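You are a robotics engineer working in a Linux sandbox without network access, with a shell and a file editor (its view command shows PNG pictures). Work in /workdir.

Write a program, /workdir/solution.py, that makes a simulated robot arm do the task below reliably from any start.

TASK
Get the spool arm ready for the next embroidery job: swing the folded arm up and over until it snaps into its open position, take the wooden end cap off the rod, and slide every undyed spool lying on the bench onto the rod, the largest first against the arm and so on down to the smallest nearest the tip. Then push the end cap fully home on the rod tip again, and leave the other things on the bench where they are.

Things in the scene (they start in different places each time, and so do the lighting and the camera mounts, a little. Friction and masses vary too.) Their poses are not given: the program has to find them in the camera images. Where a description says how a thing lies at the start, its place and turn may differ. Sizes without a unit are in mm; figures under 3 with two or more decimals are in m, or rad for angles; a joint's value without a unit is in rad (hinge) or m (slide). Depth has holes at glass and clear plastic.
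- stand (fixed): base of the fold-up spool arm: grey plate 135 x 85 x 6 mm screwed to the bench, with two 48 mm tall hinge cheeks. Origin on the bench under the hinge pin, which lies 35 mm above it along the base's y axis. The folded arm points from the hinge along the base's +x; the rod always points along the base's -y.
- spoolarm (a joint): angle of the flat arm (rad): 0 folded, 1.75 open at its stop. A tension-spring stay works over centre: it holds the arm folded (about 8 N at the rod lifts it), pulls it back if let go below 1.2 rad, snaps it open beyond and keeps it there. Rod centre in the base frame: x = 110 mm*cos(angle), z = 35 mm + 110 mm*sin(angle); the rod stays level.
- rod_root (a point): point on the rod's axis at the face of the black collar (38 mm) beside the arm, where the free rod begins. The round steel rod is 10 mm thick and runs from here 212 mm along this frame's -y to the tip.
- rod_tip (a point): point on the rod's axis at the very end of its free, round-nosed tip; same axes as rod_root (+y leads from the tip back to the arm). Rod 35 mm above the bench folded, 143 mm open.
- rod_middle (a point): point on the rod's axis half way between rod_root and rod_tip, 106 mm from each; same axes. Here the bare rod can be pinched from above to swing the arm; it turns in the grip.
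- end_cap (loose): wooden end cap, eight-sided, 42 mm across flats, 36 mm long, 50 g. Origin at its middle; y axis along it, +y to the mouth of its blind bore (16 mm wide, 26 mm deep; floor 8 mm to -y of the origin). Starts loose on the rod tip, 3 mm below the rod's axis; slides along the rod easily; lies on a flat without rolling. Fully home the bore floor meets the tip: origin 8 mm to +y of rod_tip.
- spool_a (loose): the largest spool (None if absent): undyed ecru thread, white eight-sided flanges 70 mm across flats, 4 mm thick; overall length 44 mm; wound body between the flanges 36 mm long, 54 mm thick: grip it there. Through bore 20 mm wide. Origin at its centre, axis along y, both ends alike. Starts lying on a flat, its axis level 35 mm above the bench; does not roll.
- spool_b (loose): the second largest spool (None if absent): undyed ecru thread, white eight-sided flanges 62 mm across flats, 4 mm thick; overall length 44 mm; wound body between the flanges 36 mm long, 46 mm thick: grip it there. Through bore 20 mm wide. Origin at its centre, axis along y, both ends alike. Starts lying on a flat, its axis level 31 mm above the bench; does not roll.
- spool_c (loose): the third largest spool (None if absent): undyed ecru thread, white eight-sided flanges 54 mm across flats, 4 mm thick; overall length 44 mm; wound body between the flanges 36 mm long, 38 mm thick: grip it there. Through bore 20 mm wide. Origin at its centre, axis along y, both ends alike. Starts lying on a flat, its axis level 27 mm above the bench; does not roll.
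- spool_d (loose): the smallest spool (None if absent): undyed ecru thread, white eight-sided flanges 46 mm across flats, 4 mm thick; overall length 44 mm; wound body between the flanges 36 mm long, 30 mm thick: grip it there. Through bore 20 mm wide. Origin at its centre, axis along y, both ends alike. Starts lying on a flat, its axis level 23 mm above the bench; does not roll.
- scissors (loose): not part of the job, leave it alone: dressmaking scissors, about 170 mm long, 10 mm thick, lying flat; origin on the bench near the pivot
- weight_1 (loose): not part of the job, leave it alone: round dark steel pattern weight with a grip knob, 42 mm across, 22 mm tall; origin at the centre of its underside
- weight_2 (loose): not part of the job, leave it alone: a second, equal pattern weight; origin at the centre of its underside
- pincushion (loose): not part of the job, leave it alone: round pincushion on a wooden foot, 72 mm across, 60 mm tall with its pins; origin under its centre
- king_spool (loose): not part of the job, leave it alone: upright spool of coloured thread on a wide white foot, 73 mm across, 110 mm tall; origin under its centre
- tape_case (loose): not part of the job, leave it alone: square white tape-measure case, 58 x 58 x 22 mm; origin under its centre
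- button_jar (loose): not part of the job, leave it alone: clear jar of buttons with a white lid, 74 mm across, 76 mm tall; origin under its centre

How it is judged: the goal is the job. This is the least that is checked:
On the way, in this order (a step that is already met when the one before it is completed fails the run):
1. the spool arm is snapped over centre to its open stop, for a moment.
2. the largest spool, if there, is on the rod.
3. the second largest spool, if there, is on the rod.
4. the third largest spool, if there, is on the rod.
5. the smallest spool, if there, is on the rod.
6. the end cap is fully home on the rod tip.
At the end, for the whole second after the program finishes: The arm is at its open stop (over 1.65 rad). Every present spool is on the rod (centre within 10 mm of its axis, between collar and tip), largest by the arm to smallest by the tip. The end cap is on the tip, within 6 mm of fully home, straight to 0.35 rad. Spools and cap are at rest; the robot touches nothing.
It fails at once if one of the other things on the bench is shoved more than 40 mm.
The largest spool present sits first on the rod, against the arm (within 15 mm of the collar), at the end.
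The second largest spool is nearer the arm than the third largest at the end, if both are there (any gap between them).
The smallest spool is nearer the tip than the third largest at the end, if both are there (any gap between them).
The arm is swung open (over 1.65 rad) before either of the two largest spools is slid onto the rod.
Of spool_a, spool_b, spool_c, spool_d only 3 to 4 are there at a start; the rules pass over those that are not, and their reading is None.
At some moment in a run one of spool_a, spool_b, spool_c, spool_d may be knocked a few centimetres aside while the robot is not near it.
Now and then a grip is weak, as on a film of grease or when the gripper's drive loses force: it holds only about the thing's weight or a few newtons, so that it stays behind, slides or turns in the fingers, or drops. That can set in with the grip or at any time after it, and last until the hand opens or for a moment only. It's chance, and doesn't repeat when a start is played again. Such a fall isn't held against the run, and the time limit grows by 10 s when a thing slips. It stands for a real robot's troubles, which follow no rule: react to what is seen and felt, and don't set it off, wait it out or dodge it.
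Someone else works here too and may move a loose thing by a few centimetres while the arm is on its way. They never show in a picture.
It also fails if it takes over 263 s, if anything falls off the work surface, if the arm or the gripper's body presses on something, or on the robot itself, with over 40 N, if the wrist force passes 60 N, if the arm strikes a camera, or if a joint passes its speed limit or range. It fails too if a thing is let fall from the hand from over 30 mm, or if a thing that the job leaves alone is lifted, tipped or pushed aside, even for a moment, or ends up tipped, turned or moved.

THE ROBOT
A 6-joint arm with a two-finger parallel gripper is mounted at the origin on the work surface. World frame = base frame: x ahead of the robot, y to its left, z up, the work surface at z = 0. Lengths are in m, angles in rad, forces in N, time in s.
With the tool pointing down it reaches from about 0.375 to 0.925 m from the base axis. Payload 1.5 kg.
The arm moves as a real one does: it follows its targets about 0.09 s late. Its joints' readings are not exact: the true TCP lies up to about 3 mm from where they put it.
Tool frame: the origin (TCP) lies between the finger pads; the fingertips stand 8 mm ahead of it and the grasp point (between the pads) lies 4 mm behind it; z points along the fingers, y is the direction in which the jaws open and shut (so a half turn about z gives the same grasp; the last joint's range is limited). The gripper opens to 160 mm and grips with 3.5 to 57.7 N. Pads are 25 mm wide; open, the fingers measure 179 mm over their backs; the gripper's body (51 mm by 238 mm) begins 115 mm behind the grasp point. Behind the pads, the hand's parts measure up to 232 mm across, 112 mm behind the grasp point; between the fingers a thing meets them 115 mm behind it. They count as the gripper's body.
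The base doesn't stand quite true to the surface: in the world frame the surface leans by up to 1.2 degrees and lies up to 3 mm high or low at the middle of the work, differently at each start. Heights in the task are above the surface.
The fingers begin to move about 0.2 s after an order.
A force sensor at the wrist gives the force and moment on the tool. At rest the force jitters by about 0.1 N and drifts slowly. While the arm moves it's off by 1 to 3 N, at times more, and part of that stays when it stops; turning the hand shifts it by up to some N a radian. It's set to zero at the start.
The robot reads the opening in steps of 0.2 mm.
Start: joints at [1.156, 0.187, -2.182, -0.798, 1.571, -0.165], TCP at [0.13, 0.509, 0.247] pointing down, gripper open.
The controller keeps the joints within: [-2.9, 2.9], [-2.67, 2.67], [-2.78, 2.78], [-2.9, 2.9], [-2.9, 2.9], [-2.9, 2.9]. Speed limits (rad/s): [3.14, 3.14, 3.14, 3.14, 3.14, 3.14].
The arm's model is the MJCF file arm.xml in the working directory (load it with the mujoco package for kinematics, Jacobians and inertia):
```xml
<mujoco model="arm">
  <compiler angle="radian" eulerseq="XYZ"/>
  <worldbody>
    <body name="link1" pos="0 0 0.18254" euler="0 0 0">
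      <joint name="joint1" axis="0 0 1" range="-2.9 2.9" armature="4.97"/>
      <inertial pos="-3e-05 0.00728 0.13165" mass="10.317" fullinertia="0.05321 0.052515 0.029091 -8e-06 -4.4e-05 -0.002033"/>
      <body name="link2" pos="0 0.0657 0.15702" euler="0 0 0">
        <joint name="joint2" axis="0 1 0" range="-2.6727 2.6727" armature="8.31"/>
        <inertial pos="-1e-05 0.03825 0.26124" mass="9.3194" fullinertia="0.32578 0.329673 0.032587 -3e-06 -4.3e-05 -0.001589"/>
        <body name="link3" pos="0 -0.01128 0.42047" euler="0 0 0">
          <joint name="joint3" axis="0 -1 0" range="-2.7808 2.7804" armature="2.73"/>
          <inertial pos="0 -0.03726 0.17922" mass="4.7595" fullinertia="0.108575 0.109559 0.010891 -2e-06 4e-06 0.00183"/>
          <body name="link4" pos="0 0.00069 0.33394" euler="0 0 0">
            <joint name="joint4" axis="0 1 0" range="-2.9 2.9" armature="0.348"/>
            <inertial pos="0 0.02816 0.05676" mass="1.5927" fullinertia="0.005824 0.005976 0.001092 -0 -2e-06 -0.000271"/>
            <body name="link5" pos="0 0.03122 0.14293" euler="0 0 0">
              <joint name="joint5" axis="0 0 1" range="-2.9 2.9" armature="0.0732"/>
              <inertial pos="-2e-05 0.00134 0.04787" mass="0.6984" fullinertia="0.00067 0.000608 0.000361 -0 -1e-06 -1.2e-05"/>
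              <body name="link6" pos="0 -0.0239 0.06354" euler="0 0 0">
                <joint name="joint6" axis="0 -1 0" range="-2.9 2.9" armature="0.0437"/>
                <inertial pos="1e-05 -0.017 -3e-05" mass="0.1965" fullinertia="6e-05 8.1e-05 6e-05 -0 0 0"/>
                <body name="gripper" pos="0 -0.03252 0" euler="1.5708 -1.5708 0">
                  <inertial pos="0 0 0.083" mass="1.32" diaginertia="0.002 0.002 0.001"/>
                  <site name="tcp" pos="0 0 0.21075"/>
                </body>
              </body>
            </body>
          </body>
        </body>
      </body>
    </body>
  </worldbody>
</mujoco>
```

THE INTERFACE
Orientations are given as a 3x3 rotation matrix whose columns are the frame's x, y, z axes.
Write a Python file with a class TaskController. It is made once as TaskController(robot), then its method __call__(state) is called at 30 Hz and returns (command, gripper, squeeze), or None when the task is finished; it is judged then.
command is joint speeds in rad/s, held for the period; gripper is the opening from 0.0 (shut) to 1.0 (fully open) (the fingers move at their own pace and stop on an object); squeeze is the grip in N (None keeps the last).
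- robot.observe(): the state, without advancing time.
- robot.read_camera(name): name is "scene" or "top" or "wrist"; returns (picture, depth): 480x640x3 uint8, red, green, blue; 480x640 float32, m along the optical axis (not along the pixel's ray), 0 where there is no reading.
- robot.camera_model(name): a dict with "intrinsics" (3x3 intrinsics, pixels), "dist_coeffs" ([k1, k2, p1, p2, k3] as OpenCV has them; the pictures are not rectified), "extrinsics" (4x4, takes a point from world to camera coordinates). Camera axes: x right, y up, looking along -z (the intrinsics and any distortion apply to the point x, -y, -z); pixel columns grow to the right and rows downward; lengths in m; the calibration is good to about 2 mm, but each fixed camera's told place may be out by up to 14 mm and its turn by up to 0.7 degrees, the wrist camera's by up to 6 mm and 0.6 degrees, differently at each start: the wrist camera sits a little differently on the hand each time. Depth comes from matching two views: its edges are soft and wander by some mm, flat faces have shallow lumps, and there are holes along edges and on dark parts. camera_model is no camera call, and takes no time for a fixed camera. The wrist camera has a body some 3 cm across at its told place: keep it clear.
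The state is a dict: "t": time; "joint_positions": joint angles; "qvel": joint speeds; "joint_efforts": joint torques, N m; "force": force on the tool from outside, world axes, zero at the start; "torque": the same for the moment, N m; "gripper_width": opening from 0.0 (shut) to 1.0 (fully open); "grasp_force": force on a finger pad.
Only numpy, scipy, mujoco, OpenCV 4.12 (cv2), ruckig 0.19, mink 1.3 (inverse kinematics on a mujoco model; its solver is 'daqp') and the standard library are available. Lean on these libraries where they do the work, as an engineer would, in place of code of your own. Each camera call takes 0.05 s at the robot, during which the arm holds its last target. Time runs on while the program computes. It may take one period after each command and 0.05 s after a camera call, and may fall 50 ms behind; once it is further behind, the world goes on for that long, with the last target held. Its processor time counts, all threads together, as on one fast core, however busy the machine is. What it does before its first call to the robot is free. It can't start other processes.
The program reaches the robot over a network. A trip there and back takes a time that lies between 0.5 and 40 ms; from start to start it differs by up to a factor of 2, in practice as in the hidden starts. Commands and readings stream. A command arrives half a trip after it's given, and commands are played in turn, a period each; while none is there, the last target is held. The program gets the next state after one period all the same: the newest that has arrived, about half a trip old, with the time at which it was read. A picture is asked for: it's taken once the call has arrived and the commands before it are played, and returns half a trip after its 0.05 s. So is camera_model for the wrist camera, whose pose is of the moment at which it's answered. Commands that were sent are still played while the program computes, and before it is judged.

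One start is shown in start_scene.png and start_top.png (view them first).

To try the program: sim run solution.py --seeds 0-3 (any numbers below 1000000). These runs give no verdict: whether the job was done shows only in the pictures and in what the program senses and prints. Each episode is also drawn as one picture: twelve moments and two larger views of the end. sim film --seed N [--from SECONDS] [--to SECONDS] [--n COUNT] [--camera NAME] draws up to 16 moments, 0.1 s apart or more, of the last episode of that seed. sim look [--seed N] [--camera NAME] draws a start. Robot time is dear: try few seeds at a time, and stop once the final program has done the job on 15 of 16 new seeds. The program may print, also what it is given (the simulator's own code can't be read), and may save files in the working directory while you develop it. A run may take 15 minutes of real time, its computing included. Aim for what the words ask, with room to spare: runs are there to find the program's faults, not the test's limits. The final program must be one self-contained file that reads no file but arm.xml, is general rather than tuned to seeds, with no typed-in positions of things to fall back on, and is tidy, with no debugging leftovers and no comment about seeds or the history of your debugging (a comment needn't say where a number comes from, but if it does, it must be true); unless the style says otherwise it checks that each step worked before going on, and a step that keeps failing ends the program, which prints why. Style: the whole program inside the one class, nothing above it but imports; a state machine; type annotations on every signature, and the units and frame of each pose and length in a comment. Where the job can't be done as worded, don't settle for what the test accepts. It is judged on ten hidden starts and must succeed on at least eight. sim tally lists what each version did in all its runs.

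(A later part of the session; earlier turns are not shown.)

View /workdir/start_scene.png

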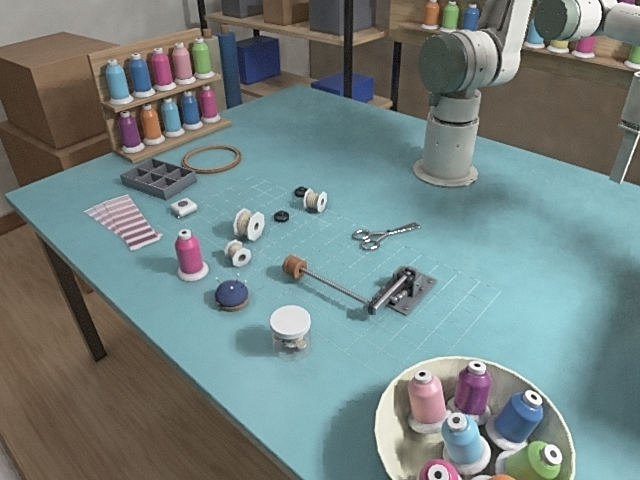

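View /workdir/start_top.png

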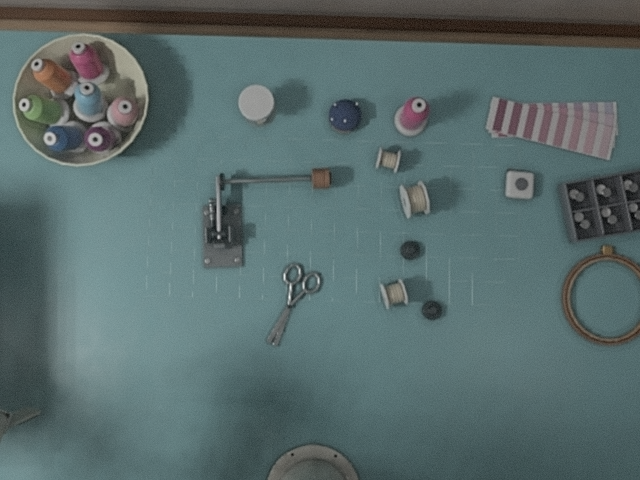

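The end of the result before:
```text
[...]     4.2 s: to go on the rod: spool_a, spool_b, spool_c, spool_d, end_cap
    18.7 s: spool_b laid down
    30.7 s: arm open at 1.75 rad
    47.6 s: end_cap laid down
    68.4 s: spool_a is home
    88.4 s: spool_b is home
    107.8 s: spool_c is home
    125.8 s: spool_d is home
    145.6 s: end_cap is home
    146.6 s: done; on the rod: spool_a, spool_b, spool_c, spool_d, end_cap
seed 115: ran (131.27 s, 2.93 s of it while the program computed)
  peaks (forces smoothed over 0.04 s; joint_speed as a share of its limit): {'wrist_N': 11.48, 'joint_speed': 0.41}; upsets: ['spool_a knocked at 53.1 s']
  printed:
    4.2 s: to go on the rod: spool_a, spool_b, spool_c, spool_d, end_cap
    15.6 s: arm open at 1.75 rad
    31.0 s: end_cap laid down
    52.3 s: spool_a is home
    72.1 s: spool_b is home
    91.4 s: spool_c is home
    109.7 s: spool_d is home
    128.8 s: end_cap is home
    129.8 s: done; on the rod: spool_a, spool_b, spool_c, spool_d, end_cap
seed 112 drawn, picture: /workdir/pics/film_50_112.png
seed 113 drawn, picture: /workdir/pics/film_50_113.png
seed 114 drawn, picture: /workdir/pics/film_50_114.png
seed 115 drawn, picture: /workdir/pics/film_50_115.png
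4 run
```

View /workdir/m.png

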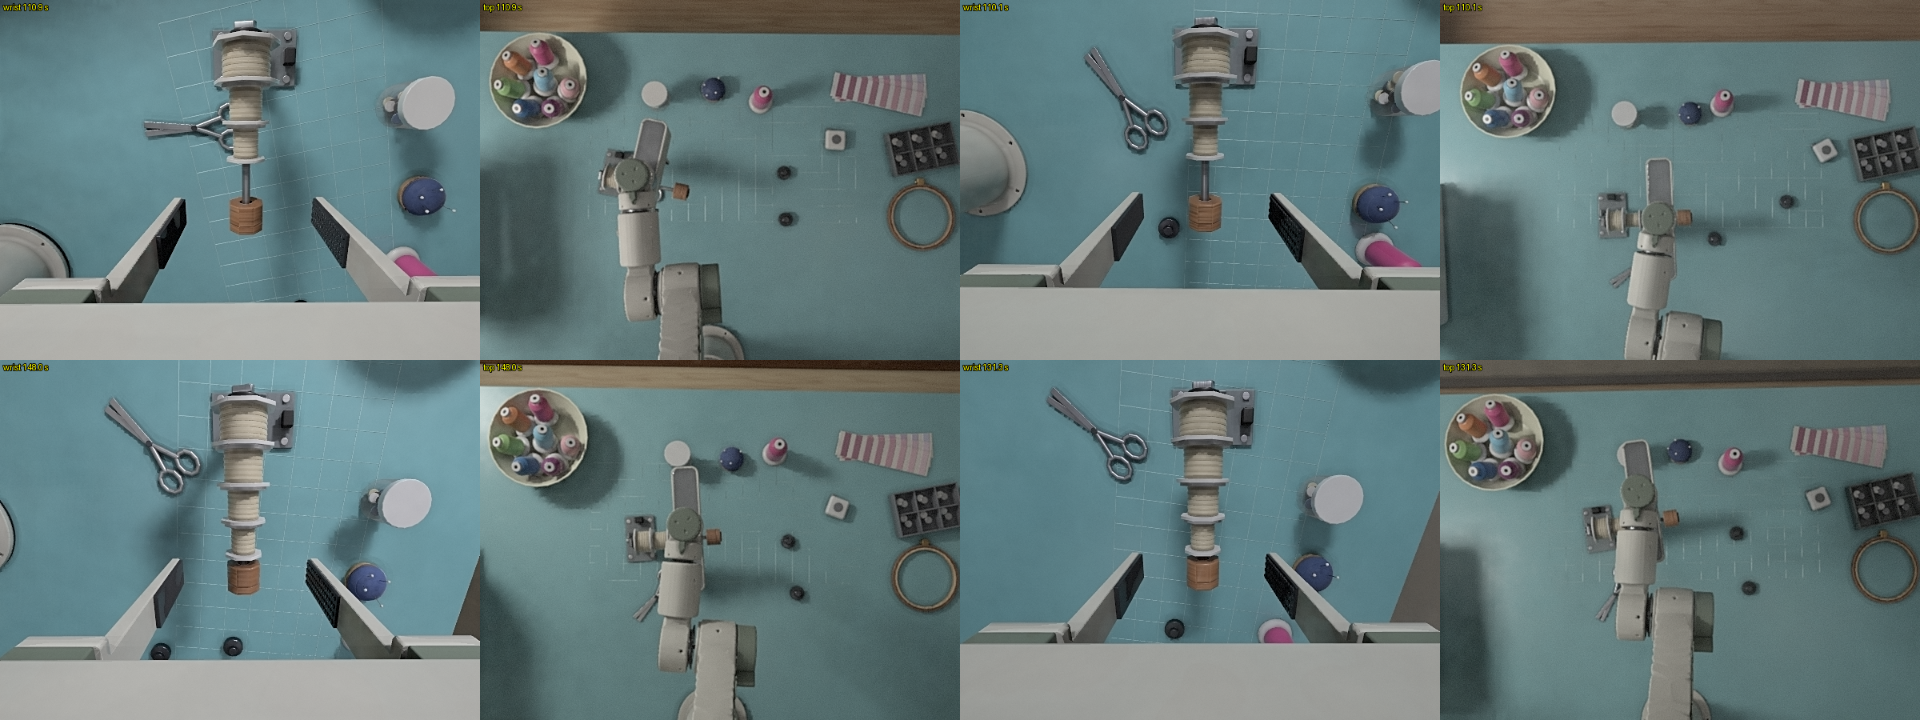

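```bash
cd /workdir && sim tally | tail -40; md5sum solution.py; grep -niE "verbose|dbg|seed|debug|todo|pickle|open\(" solution.py; python - <<'E'
import ast
t=ast.parse(open('solution.py').read())
print([type(n).__name__ for n in t.body])
bad=[f.name for f in ast.walk(t) if isinstance(f,ast.FunctionDef) and (f.returns is None or any(a.annotation is None and a.arg not in('self','cls') for a in f.args.args))]
print('unannotated',bad)
src=open('solution.py').read()
import re
names=[f.name for f in ast.walk(t) if isinstance(f,ast.FunctionDef)]
print('maybe unused',[n for n in names if len(re.findall(r'\b'+n+r'\b',src))<2])
E
sed -n 1,40p solution.py; cat f1.txt f2.txt f3.txt f4.txt | grep -E "ran|peaks|failed"; sim film --seed 115 --from 0 --to 131.2 --n 2 --camera top
```

```text
versions 1-2: 2 runs
version 3, dev/probe0.py: 12 runs, on seeds 2-13; peak wrist force 0 N, highest fall 0 mm, largest shift of a thing to be left alone 0 mm
version 4, dev/dbg.py: 1 runs, on seeds 1; peak wrist force 3 N, highest fall 0 mm, largest shift of a thing to be left alone 0 mm
version 5, dev/dbg.py: 1 runs, on seeds 1; peak wrist force 12 N, highest fall 0 mm, largest shift of a thing to be left alone 2 mm
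version 6, dev/dbg.py: 3 runs, on seeds 4-6; peak wrist force 18 N, highest fall 0 mm, largest shift of a thing to be left alone 0 mm
version 7, dev/dbg.py: 2 runs, on seeds 5-6; peak wrist force 11 N, highest fall 95 mm, largest shift of a thing to be left alone 0 mm
version 8, dev/dbg.py: 2 runs, on seeds 5-6; peak wrist force 11 N, highest fall 73 mm, largest shift of a thing to be left alone 0 mm
version 9, dev/dbg.py: 2 runs, on seeds 5-6; peak wrist force 16 N, highest fall 0 mm, largest shift of a thing to be left alone 0 mm
version 10, dev/dbg.py: 2 runs, on seeds 5-6; peak wrist force 11 N, highest fall 74 mm, largest shift of a thing to be left alone 0 mm
version 11, dev/dbg.py: 3 runs, on seeds 10-12; peak wrist force 11 N, highest fall 85 mm, largest shift of a thing to be left alone 0 mm
version 12, dev/dbg.py: 1 runs, on seeds 4; peak wrist force 14 N, highest fall 34 mm, largest shift of a thing to be left alone 0 mm
version 13, dev/dbg.py: 3 runs, on seeds 1-3; peak wrist force 36 N, highest fall 0 mm, largest shift of a thing to be left alone 0 mm
version 14, solution.py as it stands: 16 runs, on seeds 100-115; peak wrist force 16 N, highest fall 1 mm, largest shift of a thing to be left alone 7 mm
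39ef86f747b29b2abd1bdf43229b794f  solution.py
1375:    def _solve(self, tool: np.ndarray, seed: np.ndarray | None = None, room: float = 0.08) -> np.ndarray | None:
1377:        if seed is None:
1380:            seed = np.r_[bearing, self.park_joints[1:5], np.clip(twist, -2.8, 2.8)]
1381:        self.solver.update(seed)
['ImportFrom', 'ImportFrom', 'ImportFrom', 'ImportFrom', 'Import', 'Import', 'Import', 'Import', 'Import', 'ImportFrom', 'ImportFrom', 'ImportFrom', 'ImportFrom', 'ClassDef']
unannotated []
maybe unused ['__init__', '__call__']
from collections import Counter
from collections.abc import Callable, Generator, Iterator
from operator import itemgetter
from typing import Any

import cv2
import mink
import mujoco
import numpy as np
import ruckig
from scipy.optimize import least_squares
from scipy.spatial import cKDTree
from scipy.spatial.distance import cdist
from scipy.spatial.transform import Rotation


class TaskController:
    """Opens the spool arm, threads the spools largest first and puts the end cap back.

    A state machine: each `_state_*` method is a generator that yields one joint-speed command
    per period and returns the name of the next state. A check that fails raises RuntimeError,
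    which leads to the `recover` state, or ends the program if the step keeps failing.

    Units are m, rad, N and s. A pose is a 4x4 matrix. Poses, points and directions are in the
    bench frame (the robot's base frame, levelled so that the bench is z = 0) unless a comment
    names another:
      tool frame   origin at the TCP, z along the fingers, y the jaws, +x the camera's side
      item frame   origin at the middle of a spool or the cap, y its axis (cap: +y to the mouth)
      rod frame    origin on the rod's axis at the collar, -y to the tip, z up
    A "view" is a dict made by `_view` from one picture, a "grasp" a dict made by `_grasps`.
    """

    Steps = Generator[np.ndarray, None, Any]

    PERIOD = 1 / 30  # s
    MAX_TRIES = 8  # of one step on one item

    # The stand: lengths in m, angles in rad.
    ARM_LENGTH = 0.110
    HINGE_HEIGHT = 0.035
seed 100: ran (129.57 s, 2.92 s of it while the program computed)
  peaks (forces smoothed over 0.04 s; joint_speed as a share of its limit): {'wrist_N': 11.05, 'joint_speed': 0.47}; upsets: ['spool_d knocked at 7.6 s']
seed 101: ran (130.93 s, 2.82 s of it while the program computed)
  peaks (forces smoothed over 0.04 s; joint_speed as a share of its limit): {'wrist_N': 11.51, 'joint_speed': 0.36}; upsets: ['spool_a knocked at 53.0 s']
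seed 102: ran (112.95 s, 2.71 s of it while the program computed)
  peaks (forces smoothed over 0.04 s; joint_speed as a share of its limit): {'wrist_N': 10.26, 'joint_speed': 0.57}; upsets: ['spool_b knocked at 10.1 s', 'spool_a was moved 26 mm at 24.5 s']
seed 103: ran (130.98 s, 2.58 s of it while the program computed)
  peaks (forces smoothed over 0.04 s; joint_speed as a share of its limit): {'wrist_N': 10.56, 'joint_speed': 0.41}; upsets: ['spool_a was moved 18 mm at 21.2 s', 'spool_c knocked at 21.9 s']
seed 104: ran (130.66 s, 2.76 s of it while the program computed)
  peaks (forces smoothed over 0.04 s; joint_speed as a share of its limit): {'wrist_N': 11.22, 'joint_speed': 0.43}; upsets: ['spool_a knocked at 27.2 s']
seed 105: ran (110.47 s, 2.66 s of it while the program computed)
  peaks (forces smoothed over 0.04 s; joint_speed as a share of its limit): {'wrist_N': 15.77, 'joint_speed': 0.38}; upsets: ['spool_a was moved 29 mm at 31.2 s', 'spool_b knocked at 31.3 s']
seed 106: ran (109.85 s, 3.27 s of it while the program computed)
  peaks (forces smoothed over 0.04 s; joint_speed as a share of its limit): {'wrist_N': 11.18, 'joint_speed': 0.56}; upsets: ['spool_b knocked at 52.1 s']
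seed 107: ran (113.66 s, 2.95 s of it while the program computed)
  peaks (forces smoothed over 0.04 s; joint_speed as a share of its limit): {'wrist_N': 11.58, 'joint_speed': 0.57}; upsets: ['spool_b knocked at 48.0 s']
seed 108: ran (136.5 s, 2.89 s of it while the program computed)
  peaks (forces smoothed over 0.04 s; joint_speed as a share of its limit): {'wrist_N': 11.65, 'joint_speed': 0.48}; upsets: ['spool_a was moved 27 mm at 3.4 s', 'spool_b knocked at 50.5 s']
    98.0 s: step pick for spool_d failed: it slipped out of the fingers
seed 109: ran (136.08 s, 3.04 s of it while the program computed)
  peaks (forces smoothed over 0.04 s; joint_speed as a share of its limit): {'wrist_N': 10.63, 'joint_speed': 0.48}
    97.4 s: step pick for spool_d failed: it slipped out of the fingers
seed 110: ran (128.77 s, 2.78 s of it while the program computed)
  peaks (forces smoothed over 0.04 s; joint_speed as a share of its limit): {'wrist_N': 11.44, 'joint_speed': 0.36}; upsets: ['spool_c knocked at 45.7 s']
seed 111: ran (119.16 s, 3.5 s of it while the program computed)
  peaks (forces smoothed over 0.04 s; joint_speed as a share of its limit): {'wrist_N': 11.26, 'joint_speed': 0.57}; upsets: ['spool_a knocked at 12.0 s']
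    79.5 s: step pick for spool_c failed: it slipped out of the fingers
seed 112: ran (110.89 s, 3.12 s of it while the program computed)
  peaks (forces smoothed over 0.04 s; joint_speed as a share of its limit): {'wrist_N': 11.54, 'joint_speed': 0.57}; upsets: ['spool_a knocked at 52.8 s']
seed 113: ran (110.11 s, 3.3 s of it while the program computed)
  peaks (forces smoothed over 0.04 s; joint_speed as a share of its limit): {'wrist_N': 10.7, 'joint_speed': 0.44}
seed 114: ran (148.01 s, 3.56 s of it while the program computed)
  peaks (forces smoothed over 0.04 s; joint_speed as a share of its limit): {'wrist_N': 11.51, 'joint_speed': 0.37}; upsets: ['spool_a knocked at 13.0 s']
seed 115: ran (131.27 s, 2.93 s of it while the program computed)
  peaks (forces smoothed over 0.04 s; joint_speed as a share of its limit): {'wrist_N': 11.48, 'joint_speed': 0.41}; upsets: ['spool_a knocked at 53.1 s']
picture: /workdir/pics/part_4_115.png
```

```bash
cd /workdir && sim tally --help 2>&1 | head -20; python -c "
import cv2;print(cv2.imread('pics/part_4_115.png').shape)"; for s in $(seq 100 115); do sim film --seed $s --from 0 --to 300 --n 2 --camera top; done
```

View /workdir/pics/part_4_115.png

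```text
usage: sim tally [-h] [program]

positional arguments:
  program

options:
  -h, --help  show this help message and exit
(450, 1200, 3)
picture: /workdir/pics/part_5_100.png
picture: /workdir/pics/part_6_101.png
picture: /workdir/pics/part_7_102.png
picture: /workdir/pics/part_8_103.png
picture: /workdir/pics/part_9_104.png
picture: /workdir/pics/part_10_105.png
picture: /workdir/pics/part_11_106.png
picture: /workdir/pics/part_12_107.png
picture: /workdir/pics/part_13_108.png
picture: /workdir/pics/part_14_109.png
picture: /workdir/pics/part_15_110.png
picture: /workdir/pics/part_16_111.png
picture: /workdir/pics/part_17_112.png
picture: /workdir/pics/part_18_113.png
picture: /workdir/pics/part_19_114.png
picture: /workdir/pics/part_20_115.png
```

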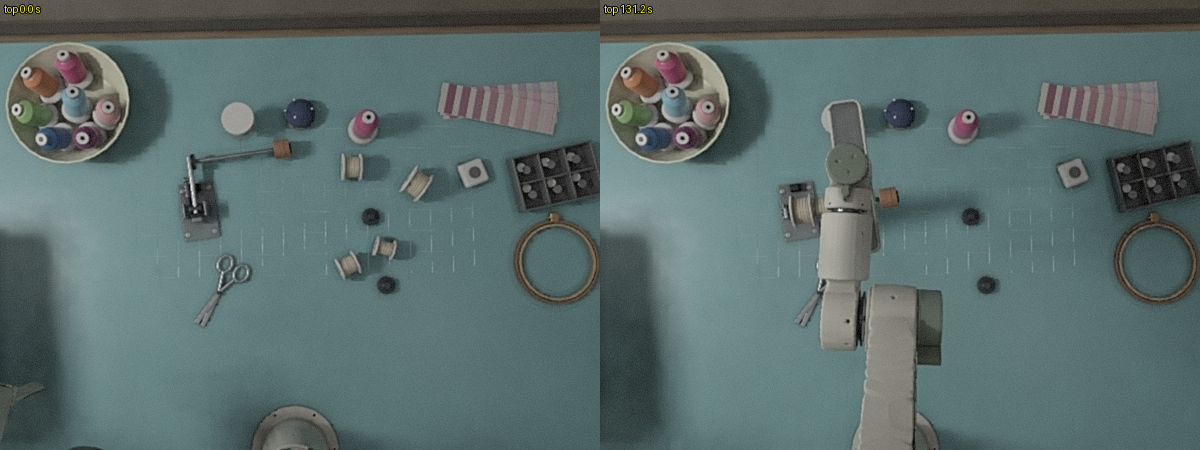

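```bash
cd /workdir && python - <<'E'
import cv2,numpy as np
T=[]
for i,s in enumerate(range(100,116)):
    im=cv2.imread(f'pics/part_{5+i}_{s}.png'); a,b=im[:,:600],im[:,600:]
    ga,gb=[cv2.GaussianBlur(cv2.cvtColor(x,cv2.COLOR_BGR2GRAY),(0,0),.7).astype(float) for x in (a,b)]
    o=np.clip(np.dstack([gb,gb,ga])*1.4,0,255).astype(np.uint8)[60:350,130:530]
    o=cv2.resize(o,None,fx=1.2,fy=1.2,interpolation=cv2.INTER_CUBIC)
    cv2.putText(o,str(s),(5,20),0,.7,(0,255,255),2);T.append(o)
cv2.imwrite('m.png',np.vstack([np.hstack(T[i:i+4]) for i in range(0,16,4)]))
E
```

View /workdir/m.png

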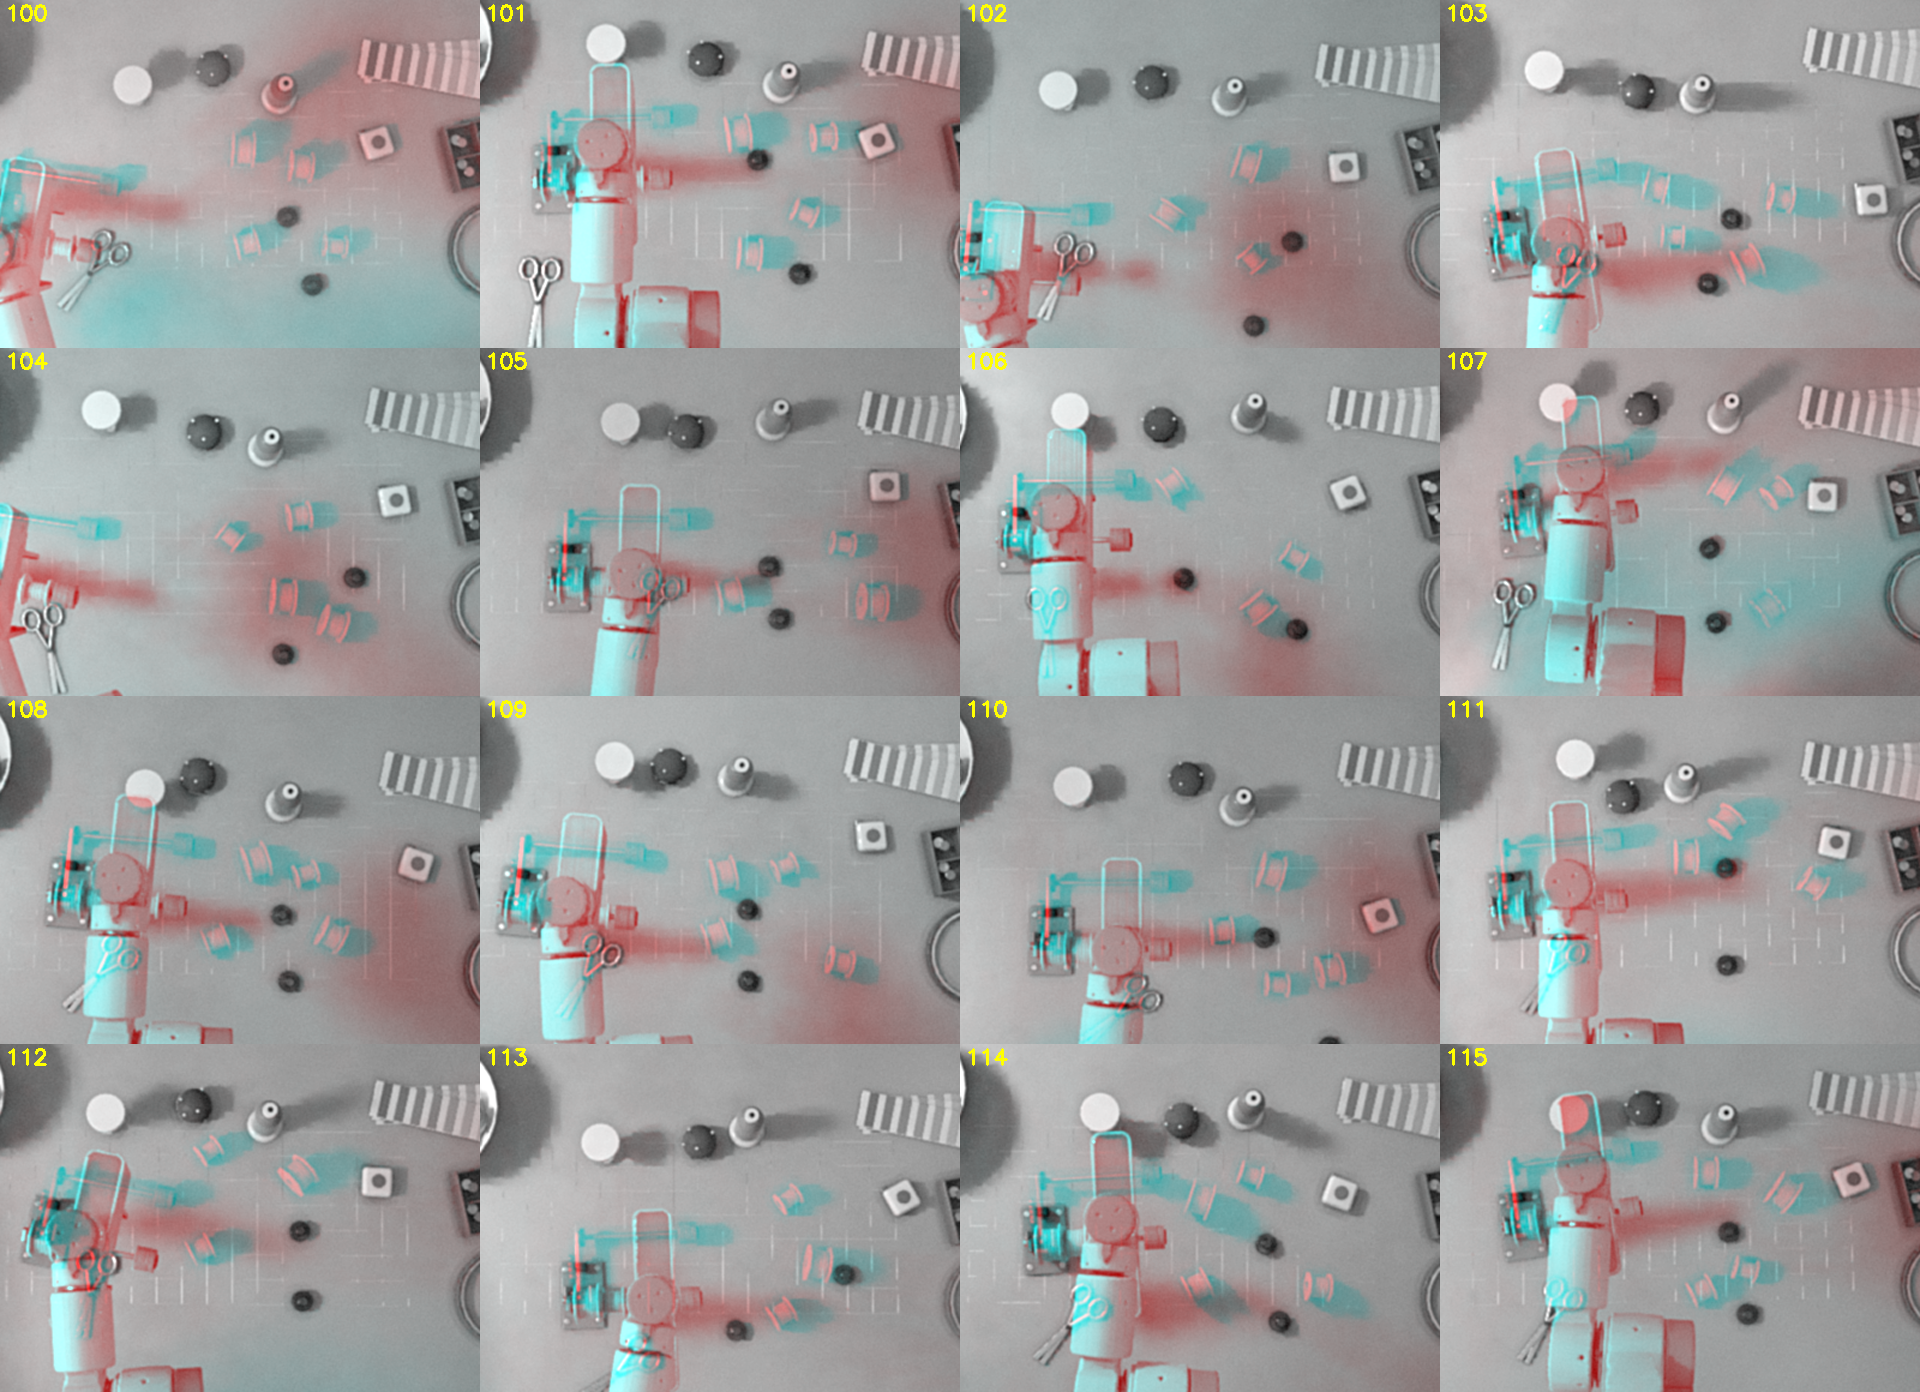

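```bash
cd /workdir && cat > dev/shift.py <<'E'
import cv2,numpy as np,re,subprocess,sys
txt=''.join(open(f'f{i}.txt').read() for i in (1,2,3,4))
T=[]
for s,d in re.findall(r'seed (\d+): ran \(([\d.]+)',txt):
    t=float(d)-float(sys.argv[1])
    p=subprocess.run(f'sim film --seed {s} --from 0 --to {t:.1f} --n 2 --camera {sys.argv[2]}',shell=True,capture_output=True,text=True).stdout.split()[-1]
    im=cv2.imread(p); a,b=im[:,:600],im[:,600:]
    ga,gb=[cv2.GaussianBlur(cv2.cvtColor(x,cv2.COLOR_BGR2GRAY),(0,0),.7).astype(float) for x in (a,b)]
    o=np.clip(np.dstack([gb,gb,ga])*1.4,0,255).astype(np.uint8)[70:390,90:490]
    o=cv2.resize(o,None,fx=1.2,fy=1.2,interpolation=cv2.INTER_CUBIC)
    cv2.putText(o,str(s),(5,20),0,.7,(0,255,255),2);T.append(o)
cv2.imwrite('m.png',np.vstack([np.hstack(T[i:i+4]) for i in range(0,16,4)]))
E
python dev/shift.py 14 top
```

View /workdir/m.png

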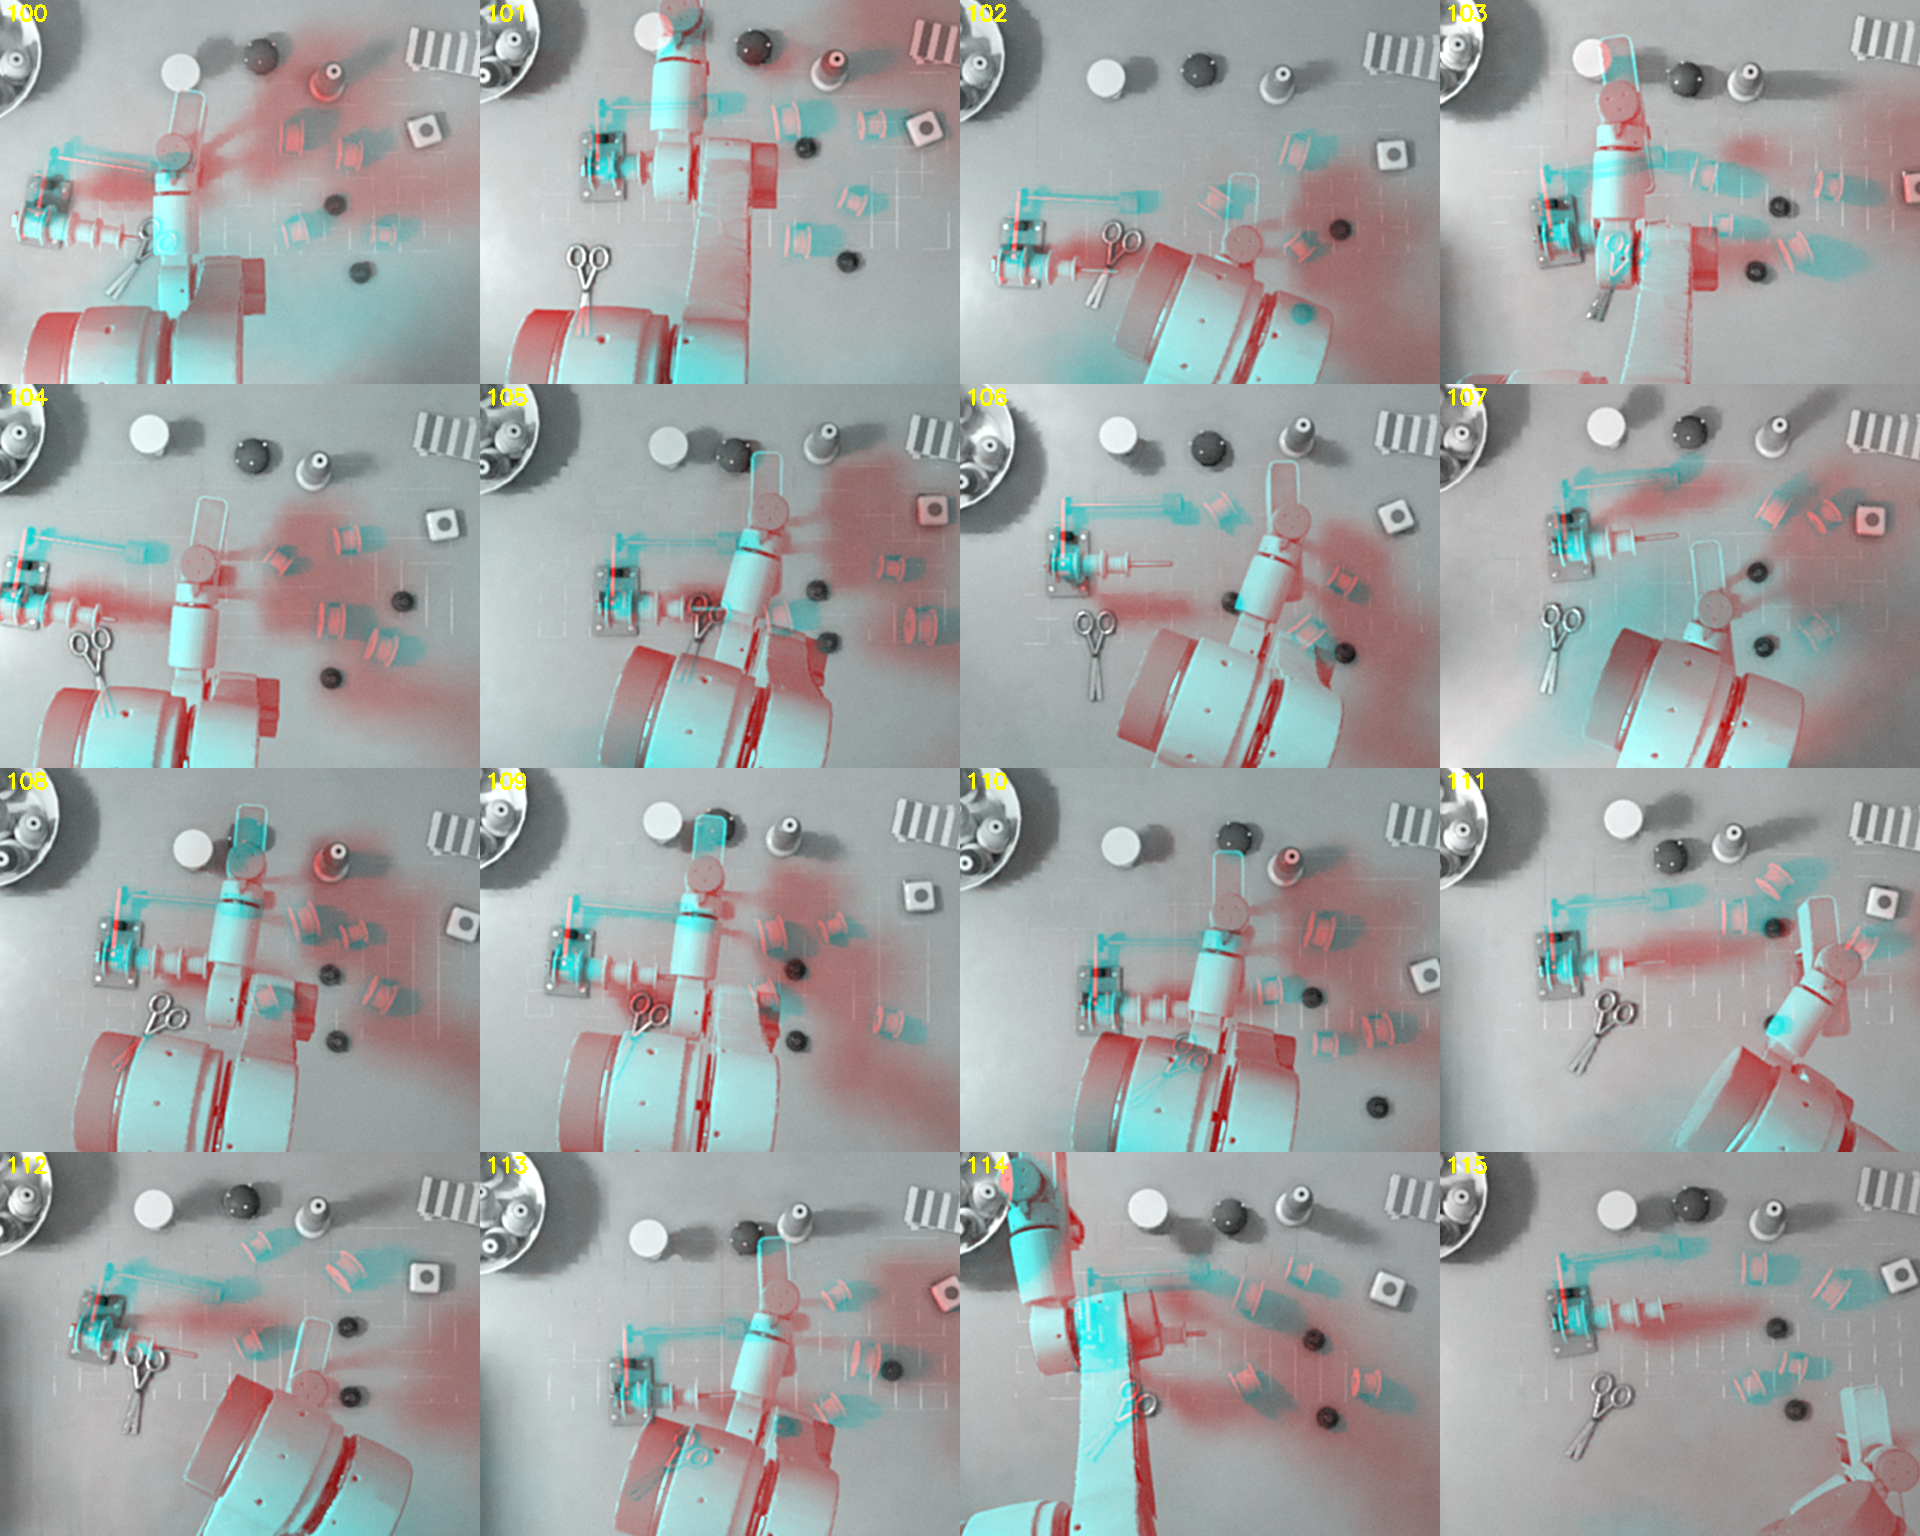

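```bash
cd /workdir && sim tally solution.py; sim film --help; time sim film --seed 105 --from 0 --to 0 --n 1 --camera top; time sim film --seed 105 --from 30 --to 31.5 --n 16 --camera top; python -c "
import cv2,glob,os
for p in sorted(glob.glob('pics/part*'),key=os.path.getmtime)[-2:]: print(p,cv2.imread(p).shape)"
```

```text
versions 1-2: 2 runs
version 3, dev/probe0.py: 12 runs, on seeds 2-13; peak wrist force 0 N, highest fall 0 mm, largest shift of a thing to be left alone 0 mm
version 4, dev/dbg.py: 1 runs, on seeds 1; peak wrist force 3 N, highest fall 0 mm, largest shift of a thing to be left alone 0 mm
version 5, dev/dbg.py: 1 runs, on seeds 1; peak wrist force 12 N, highest fall 0 mm, largest shift of a thing to be left alone 2 mm
version 6, dev/dbg.py: 3 runs, on seeds 4-6; peak wrist force 18 N, highest fall 0 mm, largest shift of a thing to be left alone 0 mm
version 7, dev/dbg.py: 2 runs, on seeds 5-6; peak wrist force 11 N, highest fall 95 mm, largest shift of a thing to be left alone 0 mm
version 8, dev/dbg.py: 2 runs, on seeds 5-6; peak wrist force 11 N, highest fall 73 mm, largest shift of a thing to be left alone 0 mm
version 9, dev/dbg.py: 2 runs, on seeds 5-6; peak wrist force 16 N, highest fall 0 mm, largest shift of a thing to be left alone 0 mm
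version 10, dev/dbg.py: 2 runs, on seeds 5-6; peak wrist force 11 N, highest fall 74 mm, largest shift of a thing to be left alone 0 mm
version 11, dev/dbg.py: 3 runs, on seeds 10-12; peak wrist force 11 N, highest fall 85 mm, largest shift of a thing to be left alone 0 mm
version 12, dev/dbg.py: 1 runs, on seeds 4; peak wrist force 14 N, highest fall 34 mm, largest shift of a thing to be left alone 0 mm
version 13, dev/dbg.py: 3 runs, on seeds 1-3; peak wrist force 36 N, highest fall 0 mm, largest shift of a thing to be left alone 0 mm
version 14, solution.py as it stands: 16 runs, on seeds 100-115; peak wrist force 16 N, highest fall 1 mm, largest shift of a thing to be left alone 7 mm
usage: sim film [-h] [--seed SEED] [--from START] [--to STOP] [--n N]
                [--camera CAMERA]

options:
  -h, --help       show this help message and exit
  --seed SEED
  --from START
  --to STOP
  --n N
  --camera CAMERA
picture: /workdir/pics/part_37_105.png
picture: /workdir/pics/part_38_105.png
pics/part_37_105.png (450, 1200, 3)
pics/part_38_105.png (900, 1200, 3)

real	0m0.367s
user	0m0.041s
sys	0m0.017s

real	0m2.275s
user	0m0.039s
sys	0m0.016s
```

```bash
cd /workdir && cat > dev/shift2.py <<'E'
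import cv2,numpy as np,re,subprocess,sys
txt=''.join(open(f'f{i}.txt').read() for i in (1,2,3,4))
def hp(x):
    g=np.log(cv2.cvtColor(x,cv2.COLOR_BGR2GRAY).astype(np.float32)+8)
    return cv2.GaussianBlur(g,(0,0),.7)-cv2.GaussianBlur(g,(0,0),4)
for s,d in re.findall(r'seed (\d+): ran \(([\d.]+)',txt):
    res={}
    for back in (0,14,32):
        t=float(d)-back
        p=subprocess.run(f'sim film --seed {s} --from 0 --to {t:.1f} --n 2 --camera top',shell=True,capture_output=True,text=True).stdout.split()[-1]
        im=cv2.imread(p); a,b=im[:,:600],im[:,600:]
        f=cv2.GaussianBlur(a,(0,0),1).astype(float)+1
        m=((f[...,2]/f[...,1]>.82)|(f[...,0]/f[...,1]>1.25)).astype(np.uint8)
        m[:60]=0;m[390:]=0
        m=cv2.morphologyEx(m,cv2.MORPH_CLOSE,np.ones((3,3)))
        n,l,st,c=cv2.connectedComponentsWithStats(m)
        A,B=hp(a),hp(b)
        for k in range(1,n):
            x,y,w,h,ar=st[k]
            if not 60<ar<1600 or x<8 or x+w>592: continue
            sl=np.s_[y-4:y+h+4,x-4:x+w+4]
            W=np.array([[1,0,x-4],[0,1,y-4]],np.float32)
            try: cc,W=cv2.findTransformECC(A[sl].copy(),B,W,cv2.MOTION_TRANSLATION,(3,60,1e-5),None,1)
            except cv2.error: continue
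            dd=np.hypot(W[0,2]-x+4,W[1,2]-y+4)*2.3
            if cc>.75: res.setdefault((int(c[k][0]),int(c[k][1]),int(ar)),[]).append((back,round(float(dd),1),round(cc,2)))
    print(s,len(res),'objs; max',max(v[1] for vs in res.values() for v in vs))
    for k,v in res.items():
        if max(x[1] for x in v)>.45: print('   ',k,v)
E
python dev/shift2.py
```

```text
100 10 objs; max 1.3
    (241, 131, 1150) [(0, 0.1, 1.0), (14, 0.7, 0.86), (32, 0.0, 1.0)]
    (367, 240, 233) [(0, 0.2, 0.94), (14, 1.3, 0.89), (32, 0.5, 0.94)]
    (389, 297, 191) [(0, 0.5, 0.97), (14, 0.5, 0.97)]
101 6 objs; max 1.1
    (235, 98, 1255) [(0, 0.7, 0.8), (32, 0.3, 0.99)]
    (436, 249, 68) [(0, 0.0, 0.97), (14, 0.0, 0.96), (32, 0.5, 0.96)]
    (394, 288, 314) [(0, 0.0, 0.99), (14, 0.0, 0.99), (32, 1.1, 0.86)]
102 7 objs; max 0.7
    (404, 262, 195) [(0, 0.7, 0.96), (14, 0.7, 0.96)]
103 6 objs; max 0.5
    (488, 225, 830) [(0, 0.1, 1.0), (14, 0.5, 0.95), (32, 0.1, 0.98)]
104 6 objs; max 0.6
    (424, 251, 255) [(0, 0.6, 0.98), (14, 0.5, 0.99), (32, 0.6, 0.96)]
    (365, 315, 364) [(0, 0.6, 0.97), (14, 0.6, 0.96)]
105 7 objs; max 0.9
    (300, 131, 765) [(0, 0.0, 1.0), (14, 0.6, 0.82), (32, 0.1, 1.0)]
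    (369, 242, 221) [(0, 0.2, 0.97), (14, 0.3, 0.96), (32, 0.6, 0.96)]
    (378, 285, 227) [(0, 0.2, 0.99), (14, 0.9, 0.83), (32, 0.3, 0.91)]
106 8 objs; max 0.7
    (314, 251, 210) [(0, 0.7, 0.93), (32, 0.1, 0.97)]
107 7 objs; max 0.7
    (448, 183, 751) [(0, 0.1, 0.98), (14, 0.5, 0.96)]
    (359, 288, 216) [(0, 0.3, 0.97), (14, 0.3, 0.97), (32, 0.7, 0.93)]
108 8 objs; max 0.4
109 7 objs; max 0.6
    (455, 175, 734) [(0, 0.0, 1.0), (14, 0.0, 1.0), (32, 0.5, 0.97)]
    (351, 236, 220) [(0, 0.1, 0.95), (14, 0.6, 0.9)]
110 7 objs; max 0.5
    (381, 261, 230) [(0, 0.2, 0.97), (14, 0.1, 0.95), (32, 0.5, 0.92)]
111 8 objs; max 7.2
    (458, 181, 738) [(0, 0.0, 0.99), (14, 0.1, 0.99), (32, 0.8, 0.75)]
    (365, 202, 189) [(0, 6.6, 0.93), (14, 7.2, 0.9), (32, 7.0, 0.93)]
112 9 objs; max 0.4
113 6 objs; max 0.6
    (480, 187, 737) [(0, 0.1, 1.0), (14, 0.6, 0.95), (32, 0.1, 0.98)]
114 7 objs; max 0.6
    (384, 226, 220) [(0, 0.1, 0.99), (14, 0.6, 0.92), (32, 0.2, 0.99)]
115 7 objs; max 0.4
```

```bash
cd /workdir && python - <<'E'
import cv2,numpy as np,subprocess
T=[]
for t0,t1 in((0,11.8),(12.1,12.3),(12.6,14),(30,36),(40,55),(60,119)):
    p=subprocess.run(f'sim film --seed 111 --from {t0} --to {t1} --n 2 --camera top',shell=True,capture_output=True,text=True).stdout.split()[-1]
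    im=cv2.imread(p)
    for t,x in((t0,im[:,:600]),(t1,im[:,600:])):
        o=cv2.resize(x[140:250,300:440],None,fx=3.2,fy=3.2,interpolation=cv2.INTER_CUBIC)
        cv2.drawMarker(o,(int(65.5*3.2),int(62.5*3.2)),(0,0,255),0,14,1)
        cv2.putText(o,str(t),(5,20),0,.7,(0,255,255),2);T.append(o)
cv2.imwrite('m.png',np.vstack([np.hstack(T[i:i+4]) for i in range(0,12,4)]))
E
```

View /workdir/m.png

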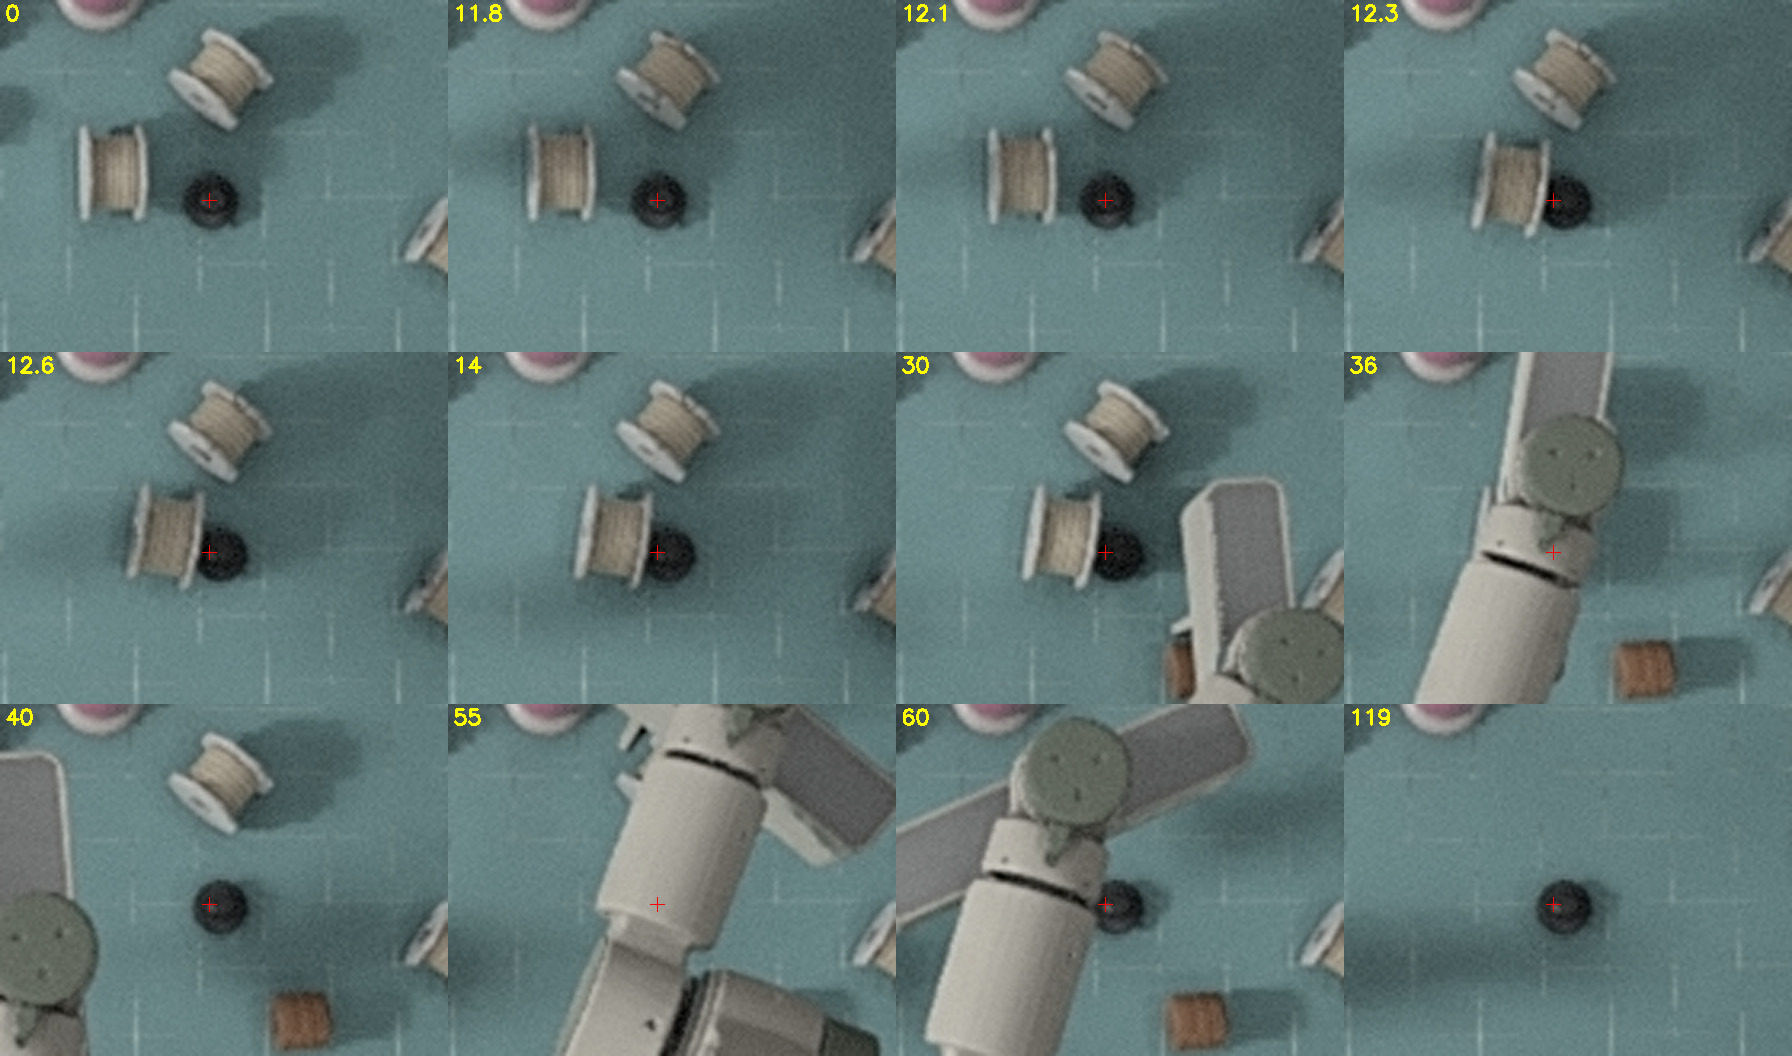

